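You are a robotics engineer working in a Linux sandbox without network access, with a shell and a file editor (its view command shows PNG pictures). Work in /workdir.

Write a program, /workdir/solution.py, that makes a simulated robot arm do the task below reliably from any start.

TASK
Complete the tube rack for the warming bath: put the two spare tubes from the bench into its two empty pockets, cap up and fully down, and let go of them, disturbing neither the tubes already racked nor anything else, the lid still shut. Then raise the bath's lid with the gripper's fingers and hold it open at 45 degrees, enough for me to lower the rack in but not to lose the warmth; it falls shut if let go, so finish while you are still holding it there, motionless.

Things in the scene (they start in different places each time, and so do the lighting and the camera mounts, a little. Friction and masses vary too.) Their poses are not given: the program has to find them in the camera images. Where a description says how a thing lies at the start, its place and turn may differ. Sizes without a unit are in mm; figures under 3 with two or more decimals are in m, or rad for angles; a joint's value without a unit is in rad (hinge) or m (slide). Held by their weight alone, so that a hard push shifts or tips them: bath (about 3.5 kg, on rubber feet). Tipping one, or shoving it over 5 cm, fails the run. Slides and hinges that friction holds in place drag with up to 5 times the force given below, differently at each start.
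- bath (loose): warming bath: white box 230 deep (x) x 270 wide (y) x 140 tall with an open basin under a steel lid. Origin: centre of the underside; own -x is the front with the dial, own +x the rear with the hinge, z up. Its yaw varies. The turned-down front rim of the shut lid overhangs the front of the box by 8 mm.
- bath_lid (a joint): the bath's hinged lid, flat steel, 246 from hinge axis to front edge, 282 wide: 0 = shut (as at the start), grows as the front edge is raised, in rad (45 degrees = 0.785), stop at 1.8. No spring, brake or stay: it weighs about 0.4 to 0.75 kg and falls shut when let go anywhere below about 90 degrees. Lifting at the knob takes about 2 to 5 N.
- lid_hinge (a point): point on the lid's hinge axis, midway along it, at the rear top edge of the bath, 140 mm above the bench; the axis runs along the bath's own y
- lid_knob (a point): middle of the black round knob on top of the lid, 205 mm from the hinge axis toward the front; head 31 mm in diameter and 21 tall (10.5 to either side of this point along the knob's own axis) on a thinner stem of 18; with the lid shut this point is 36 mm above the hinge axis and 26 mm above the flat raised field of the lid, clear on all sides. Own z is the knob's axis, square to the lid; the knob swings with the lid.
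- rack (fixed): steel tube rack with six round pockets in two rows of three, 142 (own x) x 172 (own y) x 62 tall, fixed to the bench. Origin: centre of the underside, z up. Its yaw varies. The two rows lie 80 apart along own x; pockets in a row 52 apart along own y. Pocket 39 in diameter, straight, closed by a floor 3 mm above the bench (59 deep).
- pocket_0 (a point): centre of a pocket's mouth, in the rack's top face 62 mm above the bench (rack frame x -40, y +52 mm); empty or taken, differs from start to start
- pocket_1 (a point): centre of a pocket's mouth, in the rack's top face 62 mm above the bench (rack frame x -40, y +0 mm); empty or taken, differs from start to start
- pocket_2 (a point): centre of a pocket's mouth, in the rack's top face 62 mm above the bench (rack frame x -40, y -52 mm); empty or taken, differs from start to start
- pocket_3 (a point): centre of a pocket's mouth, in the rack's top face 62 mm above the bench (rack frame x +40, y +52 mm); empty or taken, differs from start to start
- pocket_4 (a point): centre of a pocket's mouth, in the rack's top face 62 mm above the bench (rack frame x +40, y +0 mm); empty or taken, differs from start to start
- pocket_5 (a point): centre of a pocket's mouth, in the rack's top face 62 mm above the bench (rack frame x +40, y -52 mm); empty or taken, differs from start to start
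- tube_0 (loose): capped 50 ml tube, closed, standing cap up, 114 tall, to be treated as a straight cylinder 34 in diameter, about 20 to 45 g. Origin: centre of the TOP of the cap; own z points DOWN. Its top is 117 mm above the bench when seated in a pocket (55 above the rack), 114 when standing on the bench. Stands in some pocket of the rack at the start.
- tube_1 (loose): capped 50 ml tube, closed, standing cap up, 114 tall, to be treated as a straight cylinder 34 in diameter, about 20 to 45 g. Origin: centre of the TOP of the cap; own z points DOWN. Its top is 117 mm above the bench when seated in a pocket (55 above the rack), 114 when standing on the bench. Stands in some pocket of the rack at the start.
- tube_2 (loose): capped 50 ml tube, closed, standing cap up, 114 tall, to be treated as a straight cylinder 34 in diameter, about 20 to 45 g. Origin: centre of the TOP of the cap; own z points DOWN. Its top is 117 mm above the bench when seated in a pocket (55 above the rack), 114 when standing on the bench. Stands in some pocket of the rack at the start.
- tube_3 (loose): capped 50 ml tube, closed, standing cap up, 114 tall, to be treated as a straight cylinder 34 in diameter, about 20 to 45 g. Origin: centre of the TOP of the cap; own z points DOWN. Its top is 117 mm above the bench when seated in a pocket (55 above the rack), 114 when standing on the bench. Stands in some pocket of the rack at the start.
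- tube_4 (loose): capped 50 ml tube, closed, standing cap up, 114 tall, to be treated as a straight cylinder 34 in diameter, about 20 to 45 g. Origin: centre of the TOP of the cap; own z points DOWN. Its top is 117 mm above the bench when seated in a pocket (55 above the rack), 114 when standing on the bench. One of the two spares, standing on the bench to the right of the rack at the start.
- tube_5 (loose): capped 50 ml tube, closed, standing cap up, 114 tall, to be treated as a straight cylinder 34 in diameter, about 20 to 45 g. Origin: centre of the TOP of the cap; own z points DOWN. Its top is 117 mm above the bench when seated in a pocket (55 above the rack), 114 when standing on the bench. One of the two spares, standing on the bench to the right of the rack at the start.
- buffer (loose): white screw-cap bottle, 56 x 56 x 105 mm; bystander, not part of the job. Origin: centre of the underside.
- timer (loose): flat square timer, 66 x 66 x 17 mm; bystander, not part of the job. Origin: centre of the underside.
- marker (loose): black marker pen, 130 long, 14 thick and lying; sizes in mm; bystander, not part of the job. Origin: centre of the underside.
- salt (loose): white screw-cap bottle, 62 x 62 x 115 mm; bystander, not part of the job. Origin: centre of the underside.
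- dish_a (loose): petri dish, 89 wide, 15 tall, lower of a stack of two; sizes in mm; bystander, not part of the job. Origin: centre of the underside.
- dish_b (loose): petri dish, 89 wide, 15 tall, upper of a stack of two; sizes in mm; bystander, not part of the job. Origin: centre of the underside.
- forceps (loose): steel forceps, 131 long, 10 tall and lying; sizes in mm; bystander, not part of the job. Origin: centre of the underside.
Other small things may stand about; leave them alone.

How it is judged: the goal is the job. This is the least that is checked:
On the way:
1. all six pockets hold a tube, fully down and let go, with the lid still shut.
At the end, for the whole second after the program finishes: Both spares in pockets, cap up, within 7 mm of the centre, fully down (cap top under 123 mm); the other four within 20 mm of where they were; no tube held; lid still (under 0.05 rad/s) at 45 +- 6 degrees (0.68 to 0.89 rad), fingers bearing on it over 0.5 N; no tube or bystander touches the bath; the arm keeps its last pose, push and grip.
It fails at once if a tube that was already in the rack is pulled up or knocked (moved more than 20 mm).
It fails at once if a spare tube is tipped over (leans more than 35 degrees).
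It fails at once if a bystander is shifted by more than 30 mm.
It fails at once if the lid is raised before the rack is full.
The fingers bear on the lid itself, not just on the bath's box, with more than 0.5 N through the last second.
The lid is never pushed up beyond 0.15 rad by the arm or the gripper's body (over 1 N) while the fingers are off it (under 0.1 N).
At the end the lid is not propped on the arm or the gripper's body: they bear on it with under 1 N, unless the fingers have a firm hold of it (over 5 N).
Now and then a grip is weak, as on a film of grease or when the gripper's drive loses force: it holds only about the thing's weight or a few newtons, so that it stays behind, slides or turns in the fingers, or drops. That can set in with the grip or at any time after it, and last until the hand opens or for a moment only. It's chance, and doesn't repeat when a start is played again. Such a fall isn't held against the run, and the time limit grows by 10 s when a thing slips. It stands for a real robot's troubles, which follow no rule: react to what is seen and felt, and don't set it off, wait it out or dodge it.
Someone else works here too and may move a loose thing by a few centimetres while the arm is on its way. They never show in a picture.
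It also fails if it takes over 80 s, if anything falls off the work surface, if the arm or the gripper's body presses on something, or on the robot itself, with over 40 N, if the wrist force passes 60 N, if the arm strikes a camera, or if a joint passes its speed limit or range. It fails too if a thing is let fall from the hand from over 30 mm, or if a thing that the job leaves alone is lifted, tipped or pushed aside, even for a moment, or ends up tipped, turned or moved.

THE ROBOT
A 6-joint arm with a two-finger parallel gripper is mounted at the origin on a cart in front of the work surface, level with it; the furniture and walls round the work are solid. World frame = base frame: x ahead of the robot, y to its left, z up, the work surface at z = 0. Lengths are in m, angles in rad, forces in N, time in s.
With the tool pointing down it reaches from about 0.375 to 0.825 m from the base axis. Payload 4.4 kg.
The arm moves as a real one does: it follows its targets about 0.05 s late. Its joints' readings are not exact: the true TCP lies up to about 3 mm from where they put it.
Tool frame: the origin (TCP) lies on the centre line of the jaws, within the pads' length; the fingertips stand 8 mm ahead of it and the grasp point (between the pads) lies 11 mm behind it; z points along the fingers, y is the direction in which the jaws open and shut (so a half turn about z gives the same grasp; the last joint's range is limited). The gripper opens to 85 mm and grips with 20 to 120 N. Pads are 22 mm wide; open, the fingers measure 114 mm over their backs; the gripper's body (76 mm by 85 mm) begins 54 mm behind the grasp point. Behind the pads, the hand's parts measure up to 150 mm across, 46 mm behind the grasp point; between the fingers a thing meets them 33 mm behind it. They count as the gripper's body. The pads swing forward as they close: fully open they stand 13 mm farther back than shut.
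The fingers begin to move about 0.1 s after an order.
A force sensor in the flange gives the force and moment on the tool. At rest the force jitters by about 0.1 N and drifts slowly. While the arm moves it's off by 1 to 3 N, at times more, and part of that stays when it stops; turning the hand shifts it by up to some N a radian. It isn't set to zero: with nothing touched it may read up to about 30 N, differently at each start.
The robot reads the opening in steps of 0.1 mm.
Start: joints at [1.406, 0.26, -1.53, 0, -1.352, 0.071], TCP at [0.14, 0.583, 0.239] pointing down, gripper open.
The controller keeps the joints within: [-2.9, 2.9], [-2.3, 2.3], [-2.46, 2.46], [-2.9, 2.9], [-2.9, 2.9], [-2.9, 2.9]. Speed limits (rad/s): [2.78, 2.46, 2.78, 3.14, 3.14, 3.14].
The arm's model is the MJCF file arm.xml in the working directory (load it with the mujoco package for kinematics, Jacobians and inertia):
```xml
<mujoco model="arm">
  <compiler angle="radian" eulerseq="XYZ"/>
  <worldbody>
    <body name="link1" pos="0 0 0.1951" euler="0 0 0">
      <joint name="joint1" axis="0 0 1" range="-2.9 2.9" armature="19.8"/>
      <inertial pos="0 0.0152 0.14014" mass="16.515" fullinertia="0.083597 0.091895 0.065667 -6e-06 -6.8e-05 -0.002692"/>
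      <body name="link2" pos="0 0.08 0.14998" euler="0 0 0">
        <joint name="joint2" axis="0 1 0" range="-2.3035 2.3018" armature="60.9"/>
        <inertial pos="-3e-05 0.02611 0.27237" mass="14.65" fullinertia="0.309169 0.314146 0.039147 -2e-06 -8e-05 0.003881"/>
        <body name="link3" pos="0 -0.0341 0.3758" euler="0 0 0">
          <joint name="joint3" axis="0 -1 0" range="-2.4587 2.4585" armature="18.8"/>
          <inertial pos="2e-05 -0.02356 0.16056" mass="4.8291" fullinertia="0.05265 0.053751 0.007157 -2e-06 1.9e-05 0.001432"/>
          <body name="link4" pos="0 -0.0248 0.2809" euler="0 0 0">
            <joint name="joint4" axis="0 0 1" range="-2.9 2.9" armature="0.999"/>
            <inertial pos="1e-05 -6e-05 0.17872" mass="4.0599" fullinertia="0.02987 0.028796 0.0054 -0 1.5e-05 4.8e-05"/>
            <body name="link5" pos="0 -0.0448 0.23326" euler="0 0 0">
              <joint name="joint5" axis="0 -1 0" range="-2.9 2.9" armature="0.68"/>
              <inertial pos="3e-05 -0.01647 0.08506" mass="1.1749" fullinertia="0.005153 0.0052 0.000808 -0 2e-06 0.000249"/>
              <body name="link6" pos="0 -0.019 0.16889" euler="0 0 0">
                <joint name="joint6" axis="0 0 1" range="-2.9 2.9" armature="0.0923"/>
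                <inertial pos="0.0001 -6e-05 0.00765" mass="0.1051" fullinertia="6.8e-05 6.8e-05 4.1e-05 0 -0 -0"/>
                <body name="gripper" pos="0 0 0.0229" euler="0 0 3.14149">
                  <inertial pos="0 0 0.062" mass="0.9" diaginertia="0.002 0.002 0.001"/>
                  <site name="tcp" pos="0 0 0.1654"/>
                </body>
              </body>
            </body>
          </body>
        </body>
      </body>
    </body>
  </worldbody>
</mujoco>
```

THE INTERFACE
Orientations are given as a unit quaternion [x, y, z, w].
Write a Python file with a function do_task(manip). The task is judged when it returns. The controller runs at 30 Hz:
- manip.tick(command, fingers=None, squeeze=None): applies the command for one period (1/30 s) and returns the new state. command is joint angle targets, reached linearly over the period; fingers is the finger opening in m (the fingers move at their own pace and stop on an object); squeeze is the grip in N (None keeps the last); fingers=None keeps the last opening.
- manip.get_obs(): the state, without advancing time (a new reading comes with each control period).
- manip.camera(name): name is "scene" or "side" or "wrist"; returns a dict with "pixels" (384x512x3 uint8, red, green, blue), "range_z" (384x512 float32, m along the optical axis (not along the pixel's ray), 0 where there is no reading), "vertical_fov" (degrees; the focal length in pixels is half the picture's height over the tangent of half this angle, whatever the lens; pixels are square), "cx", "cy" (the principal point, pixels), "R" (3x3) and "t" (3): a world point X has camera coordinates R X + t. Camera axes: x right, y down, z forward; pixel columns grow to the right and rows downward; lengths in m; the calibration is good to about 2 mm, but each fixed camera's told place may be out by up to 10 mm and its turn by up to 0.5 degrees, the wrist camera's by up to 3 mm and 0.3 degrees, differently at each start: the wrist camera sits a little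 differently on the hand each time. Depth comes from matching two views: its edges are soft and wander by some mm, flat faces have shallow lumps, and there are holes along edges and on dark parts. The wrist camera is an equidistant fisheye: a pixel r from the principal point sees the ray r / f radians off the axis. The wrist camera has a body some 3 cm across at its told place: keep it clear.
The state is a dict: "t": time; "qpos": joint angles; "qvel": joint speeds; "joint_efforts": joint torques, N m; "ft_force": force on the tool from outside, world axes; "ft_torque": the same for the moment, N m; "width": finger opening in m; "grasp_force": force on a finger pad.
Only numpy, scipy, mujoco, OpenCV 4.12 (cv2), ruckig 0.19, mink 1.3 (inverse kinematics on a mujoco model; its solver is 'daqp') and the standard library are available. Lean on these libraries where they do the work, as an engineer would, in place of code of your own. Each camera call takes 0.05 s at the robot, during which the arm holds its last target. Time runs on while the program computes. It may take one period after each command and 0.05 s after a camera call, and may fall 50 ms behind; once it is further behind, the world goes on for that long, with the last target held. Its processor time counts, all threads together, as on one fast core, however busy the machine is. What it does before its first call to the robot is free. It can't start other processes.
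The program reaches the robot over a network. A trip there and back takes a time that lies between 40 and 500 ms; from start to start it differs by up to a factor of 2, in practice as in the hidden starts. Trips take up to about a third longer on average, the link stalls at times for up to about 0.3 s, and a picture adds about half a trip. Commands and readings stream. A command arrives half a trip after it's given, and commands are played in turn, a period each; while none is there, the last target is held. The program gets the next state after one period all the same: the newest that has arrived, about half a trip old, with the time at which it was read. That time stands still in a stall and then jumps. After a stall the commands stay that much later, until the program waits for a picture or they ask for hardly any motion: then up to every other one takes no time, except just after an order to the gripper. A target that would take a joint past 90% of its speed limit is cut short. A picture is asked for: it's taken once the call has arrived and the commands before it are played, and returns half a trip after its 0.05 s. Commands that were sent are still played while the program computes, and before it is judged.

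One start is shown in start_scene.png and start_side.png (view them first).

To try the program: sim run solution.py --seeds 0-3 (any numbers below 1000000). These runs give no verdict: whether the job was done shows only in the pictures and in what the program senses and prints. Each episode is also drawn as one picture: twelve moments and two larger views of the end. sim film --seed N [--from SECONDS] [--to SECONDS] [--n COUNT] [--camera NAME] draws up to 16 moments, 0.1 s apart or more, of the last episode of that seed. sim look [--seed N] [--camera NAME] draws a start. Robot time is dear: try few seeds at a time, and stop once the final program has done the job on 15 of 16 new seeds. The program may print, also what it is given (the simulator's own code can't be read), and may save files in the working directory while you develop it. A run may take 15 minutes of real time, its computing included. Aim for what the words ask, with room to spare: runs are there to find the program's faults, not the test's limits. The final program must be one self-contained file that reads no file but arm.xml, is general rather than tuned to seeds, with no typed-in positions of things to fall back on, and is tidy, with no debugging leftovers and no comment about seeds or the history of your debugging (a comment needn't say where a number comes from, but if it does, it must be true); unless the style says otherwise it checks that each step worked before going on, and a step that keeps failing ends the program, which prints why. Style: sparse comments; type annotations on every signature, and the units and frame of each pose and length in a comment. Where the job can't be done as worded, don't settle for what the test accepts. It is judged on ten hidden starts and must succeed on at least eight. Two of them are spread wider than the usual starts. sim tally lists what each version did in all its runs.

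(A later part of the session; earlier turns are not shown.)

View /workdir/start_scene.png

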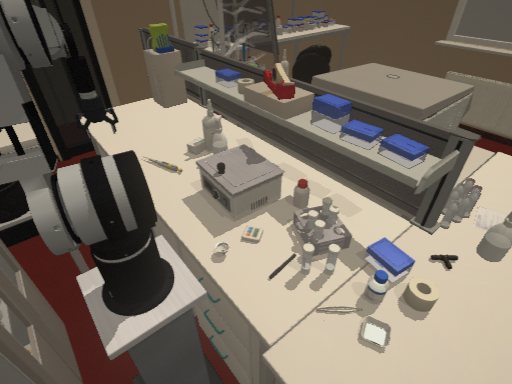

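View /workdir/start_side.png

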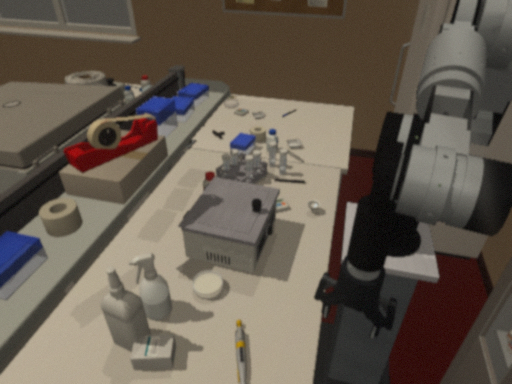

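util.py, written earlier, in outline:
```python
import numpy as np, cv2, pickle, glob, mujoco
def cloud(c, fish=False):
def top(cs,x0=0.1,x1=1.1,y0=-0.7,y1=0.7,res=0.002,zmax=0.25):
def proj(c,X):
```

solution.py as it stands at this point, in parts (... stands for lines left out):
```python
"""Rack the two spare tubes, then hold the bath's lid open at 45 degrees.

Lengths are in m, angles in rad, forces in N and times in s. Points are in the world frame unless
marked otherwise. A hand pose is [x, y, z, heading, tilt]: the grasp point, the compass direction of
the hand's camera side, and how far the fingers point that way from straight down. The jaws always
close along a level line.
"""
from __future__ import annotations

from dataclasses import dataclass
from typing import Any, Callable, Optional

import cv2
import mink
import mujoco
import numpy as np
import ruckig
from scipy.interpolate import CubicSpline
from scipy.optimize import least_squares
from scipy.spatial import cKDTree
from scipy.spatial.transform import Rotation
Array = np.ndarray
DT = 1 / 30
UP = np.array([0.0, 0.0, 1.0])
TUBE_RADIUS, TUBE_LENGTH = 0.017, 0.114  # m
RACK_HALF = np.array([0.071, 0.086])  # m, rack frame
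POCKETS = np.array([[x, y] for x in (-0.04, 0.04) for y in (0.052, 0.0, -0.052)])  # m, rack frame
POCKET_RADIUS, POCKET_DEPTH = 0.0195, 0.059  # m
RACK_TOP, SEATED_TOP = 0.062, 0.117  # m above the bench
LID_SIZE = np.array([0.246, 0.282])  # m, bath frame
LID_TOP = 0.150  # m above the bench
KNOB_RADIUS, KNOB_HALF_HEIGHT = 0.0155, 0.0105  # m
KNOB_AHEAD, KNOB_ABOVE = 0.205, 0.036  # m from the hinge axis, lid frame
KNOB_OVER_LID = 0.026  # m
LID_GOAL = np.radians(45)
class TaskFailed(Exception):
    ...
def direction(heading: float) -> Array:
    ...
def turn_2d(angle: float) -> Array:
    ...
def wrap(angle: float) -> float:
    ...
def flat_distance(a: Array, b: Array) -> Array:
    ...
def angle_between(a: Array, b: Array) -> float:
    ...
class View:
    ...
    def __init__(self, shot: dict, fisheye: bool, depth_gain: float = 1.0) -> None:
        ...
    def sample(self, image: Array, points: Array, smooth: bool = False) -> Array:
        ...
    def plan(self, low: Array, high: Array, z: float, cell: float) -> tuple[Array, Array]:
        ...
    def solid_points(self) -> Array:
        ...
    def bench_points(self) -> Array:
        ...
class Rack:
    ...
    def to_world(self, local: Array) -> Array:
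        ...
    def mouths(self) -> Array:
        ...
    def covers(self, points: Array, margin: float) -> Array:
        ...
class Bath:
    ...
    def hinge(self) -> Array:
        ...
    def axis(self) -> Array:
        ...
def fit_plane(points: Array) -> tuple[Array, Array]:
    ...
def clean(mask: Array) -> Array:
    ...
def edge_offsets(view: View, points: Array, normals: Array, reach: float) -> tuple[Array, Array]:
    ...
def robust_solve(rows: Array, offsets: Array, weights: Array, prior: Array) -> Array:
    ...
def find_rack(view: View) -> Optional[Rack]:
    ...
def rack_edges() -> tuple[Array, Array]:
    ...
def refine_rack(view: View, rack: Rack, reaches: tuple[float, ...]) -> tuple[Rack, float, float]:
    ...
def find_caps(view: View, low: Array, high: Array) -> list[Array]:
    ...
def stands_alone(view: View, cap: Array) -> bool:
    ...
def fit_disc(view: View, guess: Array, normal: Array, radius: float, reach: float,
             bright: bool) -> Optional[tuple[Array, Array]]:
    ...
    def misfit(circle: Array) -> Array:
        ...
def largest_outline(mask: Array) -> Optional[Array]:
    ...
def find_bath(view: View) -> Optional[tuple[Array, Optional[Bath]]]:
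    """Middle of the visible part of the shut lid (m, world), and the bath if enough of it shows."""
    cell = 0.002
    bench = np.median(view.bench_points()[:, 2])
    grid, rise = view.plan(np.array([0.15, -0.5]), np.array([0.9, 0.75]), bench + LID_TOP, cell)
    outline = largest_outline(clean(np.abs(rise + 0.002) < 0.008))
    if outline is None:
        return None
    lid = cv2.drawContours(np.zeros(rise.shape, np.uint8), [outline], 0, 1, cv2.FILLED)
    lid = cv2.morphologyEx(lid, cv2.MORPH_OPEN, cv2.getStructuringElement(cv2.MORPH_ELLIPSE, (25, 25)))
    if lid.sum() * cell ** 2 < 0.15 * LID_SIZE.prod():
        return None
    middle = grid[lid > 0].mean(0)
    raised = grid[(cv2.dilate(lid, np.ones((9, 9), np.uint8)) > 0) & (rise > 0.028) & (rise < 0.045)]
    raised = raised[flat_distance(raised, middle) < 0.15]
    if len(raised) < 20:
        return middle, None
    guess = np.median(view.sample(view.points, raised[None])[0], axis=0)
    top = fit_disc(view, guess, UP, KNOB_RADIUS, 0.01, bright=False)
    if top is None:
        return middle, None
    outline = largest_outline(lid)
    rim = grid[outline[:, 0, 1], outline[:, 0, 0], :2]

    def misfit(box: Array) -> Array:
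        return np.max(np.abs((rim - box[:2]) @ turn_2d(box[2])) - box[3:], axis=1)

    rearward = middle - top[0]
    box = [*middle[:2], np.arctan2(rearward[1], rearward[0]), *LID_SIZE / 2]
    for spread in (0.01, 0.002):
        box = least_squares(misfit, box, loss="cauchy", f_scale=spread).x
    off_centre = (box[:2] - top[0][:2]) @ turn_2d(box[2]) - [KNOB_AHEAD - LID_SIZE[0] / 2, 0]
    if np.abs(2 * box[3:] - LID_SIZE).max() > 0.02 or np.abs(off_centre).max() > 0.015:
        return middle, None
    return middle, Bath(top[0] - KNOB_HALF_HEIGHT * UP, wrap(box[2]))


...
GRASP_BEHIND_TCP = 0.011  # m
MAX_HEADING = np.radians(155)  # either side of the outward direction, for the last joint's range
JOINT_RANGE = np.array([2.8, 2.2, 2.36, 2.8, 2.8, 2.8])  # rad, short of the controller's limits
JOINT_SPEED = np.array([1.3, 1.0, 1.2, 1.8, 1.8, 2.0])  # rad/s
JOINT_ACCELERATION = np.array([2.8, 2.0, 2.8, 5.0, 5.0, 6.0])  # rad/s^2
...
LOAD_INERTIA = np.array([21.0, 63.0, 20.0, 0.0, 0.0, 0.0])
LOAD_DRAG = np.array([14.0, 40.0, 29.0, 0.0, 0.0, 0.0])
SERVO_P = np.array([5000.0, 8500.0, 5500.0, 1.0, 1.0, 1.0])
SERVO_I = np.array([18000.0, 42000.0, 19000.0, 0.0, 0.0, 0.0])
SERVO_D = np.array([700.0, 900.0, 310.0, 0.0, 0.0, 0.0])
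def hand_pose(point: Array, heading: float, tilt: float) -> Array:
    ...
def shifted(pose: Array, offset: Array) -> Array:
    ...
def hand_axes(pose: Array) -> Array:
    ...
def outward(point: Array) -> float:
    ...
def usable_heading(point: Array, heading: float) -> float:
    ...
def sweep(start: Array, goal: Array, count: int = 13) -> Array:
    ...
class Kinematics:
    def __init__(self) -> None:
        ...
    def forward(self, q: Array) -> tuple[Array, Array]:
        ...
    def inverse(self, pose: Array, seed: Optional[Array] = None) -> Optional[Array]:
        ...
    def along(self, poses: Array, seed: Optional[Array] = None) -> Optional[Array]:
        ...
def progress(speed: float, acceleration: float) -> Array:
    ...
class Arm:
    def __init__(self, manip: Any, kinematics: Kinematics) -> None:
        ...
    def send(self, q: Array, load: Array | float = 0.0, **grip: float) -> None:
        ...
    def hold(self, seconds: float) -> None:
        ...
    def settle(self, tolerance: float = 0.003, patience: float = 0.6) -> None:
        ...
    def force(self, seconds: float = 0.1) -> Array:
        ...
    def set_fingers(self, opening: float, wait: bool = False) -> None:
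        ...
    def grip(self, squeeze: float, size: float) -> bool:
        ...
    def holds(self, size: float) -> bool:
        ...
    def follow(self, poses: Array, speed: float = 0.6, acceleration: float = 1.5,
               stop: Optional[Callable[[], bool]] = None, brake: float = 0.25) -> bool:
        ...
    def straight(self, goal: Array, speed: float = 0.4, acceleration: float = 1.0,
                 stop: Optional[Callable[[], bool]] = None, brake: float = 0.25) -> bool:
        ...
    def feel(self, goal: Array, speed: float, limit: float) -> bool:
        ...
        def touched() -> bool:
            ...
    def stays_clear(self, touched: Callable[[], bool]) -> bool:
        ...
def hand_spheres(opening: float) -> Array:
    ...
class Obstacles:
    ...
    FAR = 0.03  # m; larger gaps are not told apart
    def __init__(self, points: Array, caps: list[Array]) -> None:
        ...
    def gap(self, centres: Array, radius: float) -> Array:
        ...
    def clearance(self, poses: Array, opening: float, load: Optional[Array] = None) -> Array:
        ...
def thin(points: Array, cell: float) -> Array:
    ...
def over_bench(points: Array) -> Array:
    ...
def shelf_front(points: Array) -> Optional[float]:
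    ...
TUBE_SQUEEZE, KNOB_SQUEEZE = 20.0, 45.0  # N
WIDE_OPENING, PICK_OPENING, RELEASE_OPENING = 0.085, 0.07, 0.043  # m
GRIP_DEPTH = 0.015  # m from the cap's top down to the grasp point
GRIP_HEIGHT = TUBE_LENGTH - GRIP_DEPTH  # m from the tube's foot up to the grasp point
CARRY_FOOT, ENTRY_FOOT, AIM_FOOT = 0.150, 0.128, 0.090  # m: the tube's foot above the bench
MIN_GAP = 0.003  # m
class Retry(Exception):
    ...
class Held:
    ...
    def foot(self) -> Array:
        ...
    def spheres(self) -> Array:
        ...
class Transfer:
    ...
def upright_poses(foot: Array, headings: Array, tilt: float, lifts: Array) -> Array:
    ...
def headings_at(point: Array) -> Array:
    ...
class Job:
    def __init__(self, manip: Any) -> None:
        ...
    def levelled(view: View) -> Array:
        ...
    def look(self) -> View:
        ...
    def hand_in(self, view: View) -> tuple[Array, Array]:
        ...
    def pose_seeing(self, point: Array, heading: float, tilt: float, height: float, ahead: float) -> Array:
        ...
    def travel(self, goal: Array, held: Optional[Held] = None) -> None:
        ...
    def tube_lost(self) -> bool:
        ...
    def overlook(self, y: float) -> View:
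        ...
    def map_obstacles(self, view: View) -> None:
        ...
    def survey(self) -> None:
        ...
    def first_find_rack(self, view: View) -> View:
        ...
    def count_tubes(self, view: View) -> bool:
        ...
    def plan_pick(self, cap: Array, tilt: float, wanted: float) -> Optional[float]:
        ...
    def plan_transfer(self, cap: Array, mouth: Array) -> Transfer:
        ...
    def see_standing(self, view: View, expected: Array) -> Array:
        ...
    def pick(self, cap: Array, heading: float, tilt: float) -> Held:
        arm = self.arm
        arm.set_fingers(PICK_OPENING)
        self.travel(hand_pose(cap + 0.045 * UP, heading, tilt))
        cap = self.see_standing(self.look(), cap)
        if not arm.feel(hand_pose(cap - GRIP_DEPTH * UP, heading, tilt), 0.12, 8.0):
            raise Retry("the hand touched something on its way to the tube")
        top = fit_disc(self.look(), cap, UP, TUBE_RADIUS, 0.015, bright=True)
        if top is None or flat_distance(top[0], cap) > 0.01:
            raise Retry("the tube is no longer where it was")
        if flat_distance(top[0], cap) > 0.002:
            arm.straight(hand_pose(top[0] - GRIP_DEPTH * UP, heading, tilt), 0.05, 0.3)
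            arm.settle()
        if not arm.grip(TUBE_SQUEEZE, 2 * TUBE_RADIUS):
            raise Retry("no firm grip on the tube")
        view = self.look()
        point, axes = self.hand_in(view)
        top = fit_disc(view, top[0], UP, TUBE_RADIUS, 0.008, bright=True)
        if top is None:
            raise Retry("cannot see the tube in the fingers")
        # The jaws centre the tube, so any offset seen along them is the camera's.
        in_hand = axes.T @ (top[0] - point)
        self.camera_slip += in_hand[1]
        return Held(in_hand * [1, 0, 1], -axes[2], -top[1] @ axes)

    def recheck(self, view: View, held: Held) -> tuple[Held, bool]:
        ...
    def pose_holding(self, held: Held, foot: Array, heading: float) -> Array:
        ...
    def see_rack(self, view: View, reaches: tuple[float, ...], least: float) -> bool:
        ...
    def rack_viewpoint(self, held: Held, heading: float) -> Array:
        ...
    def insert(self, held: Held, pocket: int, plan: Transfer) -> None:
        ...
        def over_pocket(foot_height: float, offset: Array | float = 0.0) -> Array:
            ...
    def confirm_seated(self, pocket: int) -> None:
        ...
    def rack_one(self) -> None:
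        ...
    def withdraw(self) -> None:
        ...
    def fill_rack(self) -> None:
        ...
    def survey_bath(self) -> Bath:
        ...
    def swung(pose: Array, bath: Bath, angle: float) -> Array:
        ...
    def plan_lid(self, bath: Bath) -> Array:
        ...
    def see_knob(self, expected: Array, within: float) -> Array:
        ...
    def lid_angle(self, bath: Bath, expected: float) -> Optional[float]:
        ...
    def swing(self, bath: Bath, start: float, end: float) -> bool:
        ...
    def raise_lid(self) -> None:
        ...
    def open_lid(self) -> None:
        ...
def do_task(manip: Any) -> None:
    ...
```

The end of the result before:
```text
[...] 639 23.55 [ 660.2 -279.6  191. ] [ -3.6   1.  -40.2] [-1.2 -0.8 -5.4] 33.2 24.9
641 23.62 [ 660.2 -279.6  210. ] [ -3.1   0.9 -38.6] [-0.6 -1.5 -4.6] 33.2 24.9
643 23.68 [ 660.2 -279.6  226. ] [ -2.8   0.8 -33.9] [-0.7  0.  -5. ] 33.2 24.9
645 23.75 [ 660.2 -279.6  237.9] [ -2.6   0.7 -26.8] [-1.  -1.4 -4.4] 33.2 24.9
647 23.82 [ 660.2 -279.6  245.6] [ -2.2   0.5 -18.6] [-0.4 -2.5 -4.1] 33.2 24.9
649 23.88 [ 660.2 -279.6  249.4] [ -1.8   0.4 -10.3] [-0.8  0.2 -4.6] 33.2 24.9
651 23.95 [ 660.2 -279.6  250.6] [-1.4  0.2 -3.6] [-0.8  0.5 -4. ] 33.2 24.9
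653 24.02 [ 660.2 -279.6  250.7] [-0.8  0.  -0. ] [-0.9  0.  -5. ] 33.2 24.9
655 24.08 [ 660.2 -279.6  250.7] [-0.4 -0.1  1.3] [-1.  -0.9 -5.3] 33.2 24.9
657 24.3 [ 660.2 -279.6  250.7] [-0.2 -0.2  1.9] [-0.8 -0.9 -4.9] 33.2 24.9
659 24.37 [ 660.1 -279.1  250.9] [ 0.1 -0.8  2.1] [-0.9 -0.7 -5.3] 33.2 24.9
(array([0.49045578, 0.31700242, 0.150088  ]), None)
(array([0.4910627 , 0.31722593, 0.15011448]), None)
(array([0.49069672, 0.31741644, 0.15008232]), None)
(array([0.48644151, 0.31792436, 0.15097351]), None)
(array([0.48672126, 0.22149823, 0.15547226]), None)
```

```bash
cd /workdir; cat > sid2.py <<'E'
from util import *
np.set_printoptions(linewidth=200,suppress=True)
log,pics,ev=pickle.load(open(sorted(glob.glob('data/r_*'))[-1],'rb'))
m=mujoco.MjModel.from_xml_path('arm.xml');D=mujoco.MjData(m)
T=[]
for c,k,o,q in log:
  D.qpos[:]=o['qpos'];D.qvel[:]=o['qvel'];mujoco.mj_forward(m,D);T.append(o['joint_efforts']-D.qfrc_bias)
T=np.array(T);C=np.array([l[0] for l in log]);Q=np.array([l[2]['qpos'] for l in log]);V=np.array([l[2]['qvel'] for l in log])
for j in range(6):
 Acc=np.gradient(V[:,j])*30;k=abs(V[:,j])>0.03
 A=np.c_[Acc,np.sign(V[:,j]),V[:,j]][k];x=np.linalg.lstsq(A,T[k,j],rcond=None)[0];print('plant',x.round(2))
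 for (a,b) in [(256,296),(300,344),(348,410),(490,514),(518,560),(660,708),(712,756),(760,830),(930,990)]:
  best=None
  for d in np.arange(2,5,0.05):
   n=np.arange(len(C));Cd=np.interp(n-d,n,C[:,j]);Vd=np.gradient(Cd)*30;e=Cd-Q[:,j]
   k=slice(a,b)
   A=np.c_[e[k],Vd[k]-V[k,j],np.cumsum(e[k])/30-e[k]/60,np.ones(b-a)];y=T[k,j];x=np.linalg.lstsq(A,y,rcond=None)[0];r=np.std(A@x-y)
   if best is None or r<best[0]: best=(r,d,*x,np.std(y))
  if best[0]<0.2*best[-1]: print(j,a,np.round(best,2))
for i in range(490,512): print(i,(C[i,[1,2,4]]*1000).round(1),(Q[i,[1,2,4]]*1000).round(1),T[i,[1,2,4]].round(1))
E
python sid2.py; cat > t2.py <<'E'
import pickle,glob
s=open('solution.py').read().replace('    if np.abs(2 * box[3:]','    print(box,off_centre)\n    if np.abs(2 * box[3:]').replace('    if top is None:\n        return middle','    print(len(raised),guess,top)\n    if top is None:\n        return middle').replace('from __future__ import annotations','')
exec(s)
log,pics,ev=pickle.load(open(sorted(glob.glob('data/r_*'))[-1],'rb'))
for p in pics[-3:]: print(find_bath(View(p[2],True)))
for fn in glob.glob('data/p1*'): print(find_bath(View(pickle.load(open(fn,'rb'))[1]['wrist'],True)))
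E
python t2.py
```

```text
plant [20.69 20.75 14.71]
0 256 [   4.22    3.4  7172.05  452.47  858.65   -8.29   38.25]
0 300 [    0.17     3.3   5813.8    481.34 23554.07    19.      11.71]
0 348 [    0.17     3.25  5743.77   466.12 23366.58   -20.8      5.58]
0 490 [    0.14     2.    6159.43   471.55 22415.2     19.37     2.83]
0 518 [   0.72    3.45 7904.52  578.07 1020.32   17.16   19.61]
0 760 [    0.19     3.    5836.9    451.98 23330.83   -16.39    10.9 ]
0 930 [    5.89     3.35  6454.7    253.38 -2039.72    21.46    33.78]
plant [63.09 35.02 36.37]
1 300 [    0.63     3.3   7963.74   626.88 31207.93   -31.6     65.37]
1 348 [    0.31     3.3   7966.25   624.8  31973.25    12.08    15.36]
1 490 [    1.89     3.3   8699.27   605.03 25835.8     27.23    51.68]
1 518 [   0.87    3.5  9175.34  740.57 2687.85    8.88   60.49]
1 660 [   3.12    3.3  7849.22  658.22 -397.92    8.57   75.85]
1 712 [    0.63     3.15  8378.37   480.86 17984.95    19.01    14.58]
1 760 [    0.28     3.3   7981.28   643.12 32398.43    14.22    11.73]
plant [19.03 26.57 29.73]
2 300 [    0.43     3.3   4903.95   271.28 19050.1    -24.79    31.34]
2 348 [    0.14     3.3   4889.48   261.48 18763.07   -20.64     3.11]
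2 490 [    1.24     3.85  6225.76   309.71 21091.27   -22.1     22.35]
2 518 [    1.07     3.15  3646.5    318.45 -1787.67    26.5     25.29]
2 660 [   5.38    3.55 6476.01  251.85  725.64   20.14   30.01]
2 712 [   0.78    2.   2577.53  198.91   66.84  -21.45    7.64]
2 760 [    0.15     3.3   5001.2    257.03 18272.02   -22.32     3.1 ]
2 930 [   2.24    2.85 4417.28  243.78  892.35   27.57   27.93]
plant [0.82 6.36 3.78]
3 256 [   0.09    4.9  1401.69   43.33 4414.52    6.53    0.76]
3 300 [   0.01    2.    721.06   -3.23 5955.52    4.48    0.95]
3 348 [   0.01    2.    782.63    3.84 5984.59    0.65    1.13]
3 490 [   0.02    4.6  1323.17   38.37 6002.44   -7.18    1.27]
3 518 [   0.15    2.   1840.03  134.82 2180.9    -3.91    0.83]
3 660 [   0.06    2.   1769.28   44.39 2577.18    1.31    0.52]
3 712 [   0.02    2.   1816.68    6.13 6973.92    1.46    0.11]
plant [0.67 6.54 1.66]
4 256 [   0.61    2.    535.4    11.98 3017.32   -5.86    4.85]
4 490 [   0.46    3.35 1676.58   23.44 4681.08    6.2     5.33]
4 660 [  0.99   2.   438.55  55.11 958.81  -6.54   6.38]
4 712 [  0.03   2.    64.28  11.14 -10.52   6.43   0.32]
plant [0.09 0.71 0.16]
5 300 [   0.01    3.3   392.68    3.05 1589.68    0.66    0.47]
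5 490 [   0.02    2.    419.95    2.91 1260.62    0.32    0.11]
5 518 [0.02 2.5  5.12 3.33 2.27 0.66 0.23]
5 660 [ 0.02  4.15 -6.51 -3.08  0.85 -0.74  0.3 ]
5 760 [   0.01    3.3   394.29    2.55 1598.35   -0.57    0.46]
490 [  302.8 -1782.8 -1056.6] [  304.1 -1783.5 -1056.3] [ 22.8 -19.8   6.4]
491 [  301.8 -1782.4 -1057.1] [  304.1 -1783.5 -1056.3] [ 20.3 -19.2   6.4]
492 [  300.  -1781.8 -1058.4] [  304.1 -1783.5 -1056.3] [ 14.3 -18.    6.2]
493 [  297.5 -1780.8 -1060.8] [  304.1 -1783.5 -1056.3] [  2.7 -15.8   5.8]
494 [  294.2 -1779.4 -1064.6] [  304.1 -1783.5 -1056.3] [-16.3 -12.1   4.5]
495 [  290.1 -1777.6 -1070.1] [  304.1 -1783.5 -1056.3] [-44.2  -6.3   1.9]
496 [  285.4 -1775.3 -1077.1] [  303.9 -1783.5 -1056.3] [-72.3   2.2  -2.7]
497 [  280.4 -1772.6 -1085.4] [  303.1 -1783.5 -1056.4] [-95.4  13.6  -8.9]
498 [  275.1 -1769.6 -1094.9] [  301.2 -1783.5 -1059.9] [-110.6   28.2   -9.5]
499 [  269.7 -1766.3 -1105. ] [  298.  -1783.4 -1067.6] [-116.9   42.3   -7.9]
500 [  264.3 -1762.8 -1115.5] [  293.5 -1782.5 -1077.1] [-114.4   50.6   -7.2]
501 [  259.2 -1759.2 -1125.9] [  287.7 -1780.4 -1087.2] [-104.2   53.4   -7.1]
502 [  254.3 -1755.7 -1135.8] [  280.9 -1777.1 -1097.7] [-88.   51.4  -7.1]
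503 [  249.9 -1752.4 -1145.1] [  273.4 -1772.6 -1108.4] [-61.1  41.7  -6.8]
504 [  246.  -1749.4 -1153.2] [  265.6 -1767.6 -1118.8] [-35.8  32.3  -6.8]
505 [  242.7 -1746.9 -1159.9] [  258.  -1762.6 -1128.8] [-16.1  26.8  -7. ]
506 [  239.9 -1744.8 -1165.1] [  250.8 -1757.7 -1138.6] [ 0.1 23.3 -6.7]
507 [  237.7 -1743.2 -1168.7] [  244.4 -1753.3 -1147.6] [13.9 19.6 -6.2]
508 [  235.8 -1742.  -1171. ] [  239.  -1749.3 -1155.3] [23.9 16.3 -6. ]
509 [  234.3 -1741.2 -1172.3] [  234.8 -1746.1 -1161.4] [28.7 14.  -5.9]
510 [  233.  -1740.5 -1172.8] [  231.6 -1743.5 -1165.9] [28.1 13.2 -5.9]
511 [  231.9 -1740.  -1172.9] [  229.6 -1741.8 -1168.9] [22.3 13.8 -6. ]
190 [0.41019374 0.308098   0.18834043] None
(array([0.49045578, 0.31700242, 0.150088  ]), None)
185 [0.41023877 0.30942678 0.18827435] None
(array([0.4910627 , 0.31722593, 0.15011448]), None)
187 [0.4103564  0.30842286 0.18833588] None
(array([0.49069672, 0.31741644, 0.15008232]), None)
191 [0.41291296 0.30471852 0.18986017] None
(array([0.48644151, 0.31792436, 0.15097351]), None)
169 [0.41907784 0.19038944 0.19274178] None
(array([0.48672126, 0.22149823, 0.15547226]), None)
```

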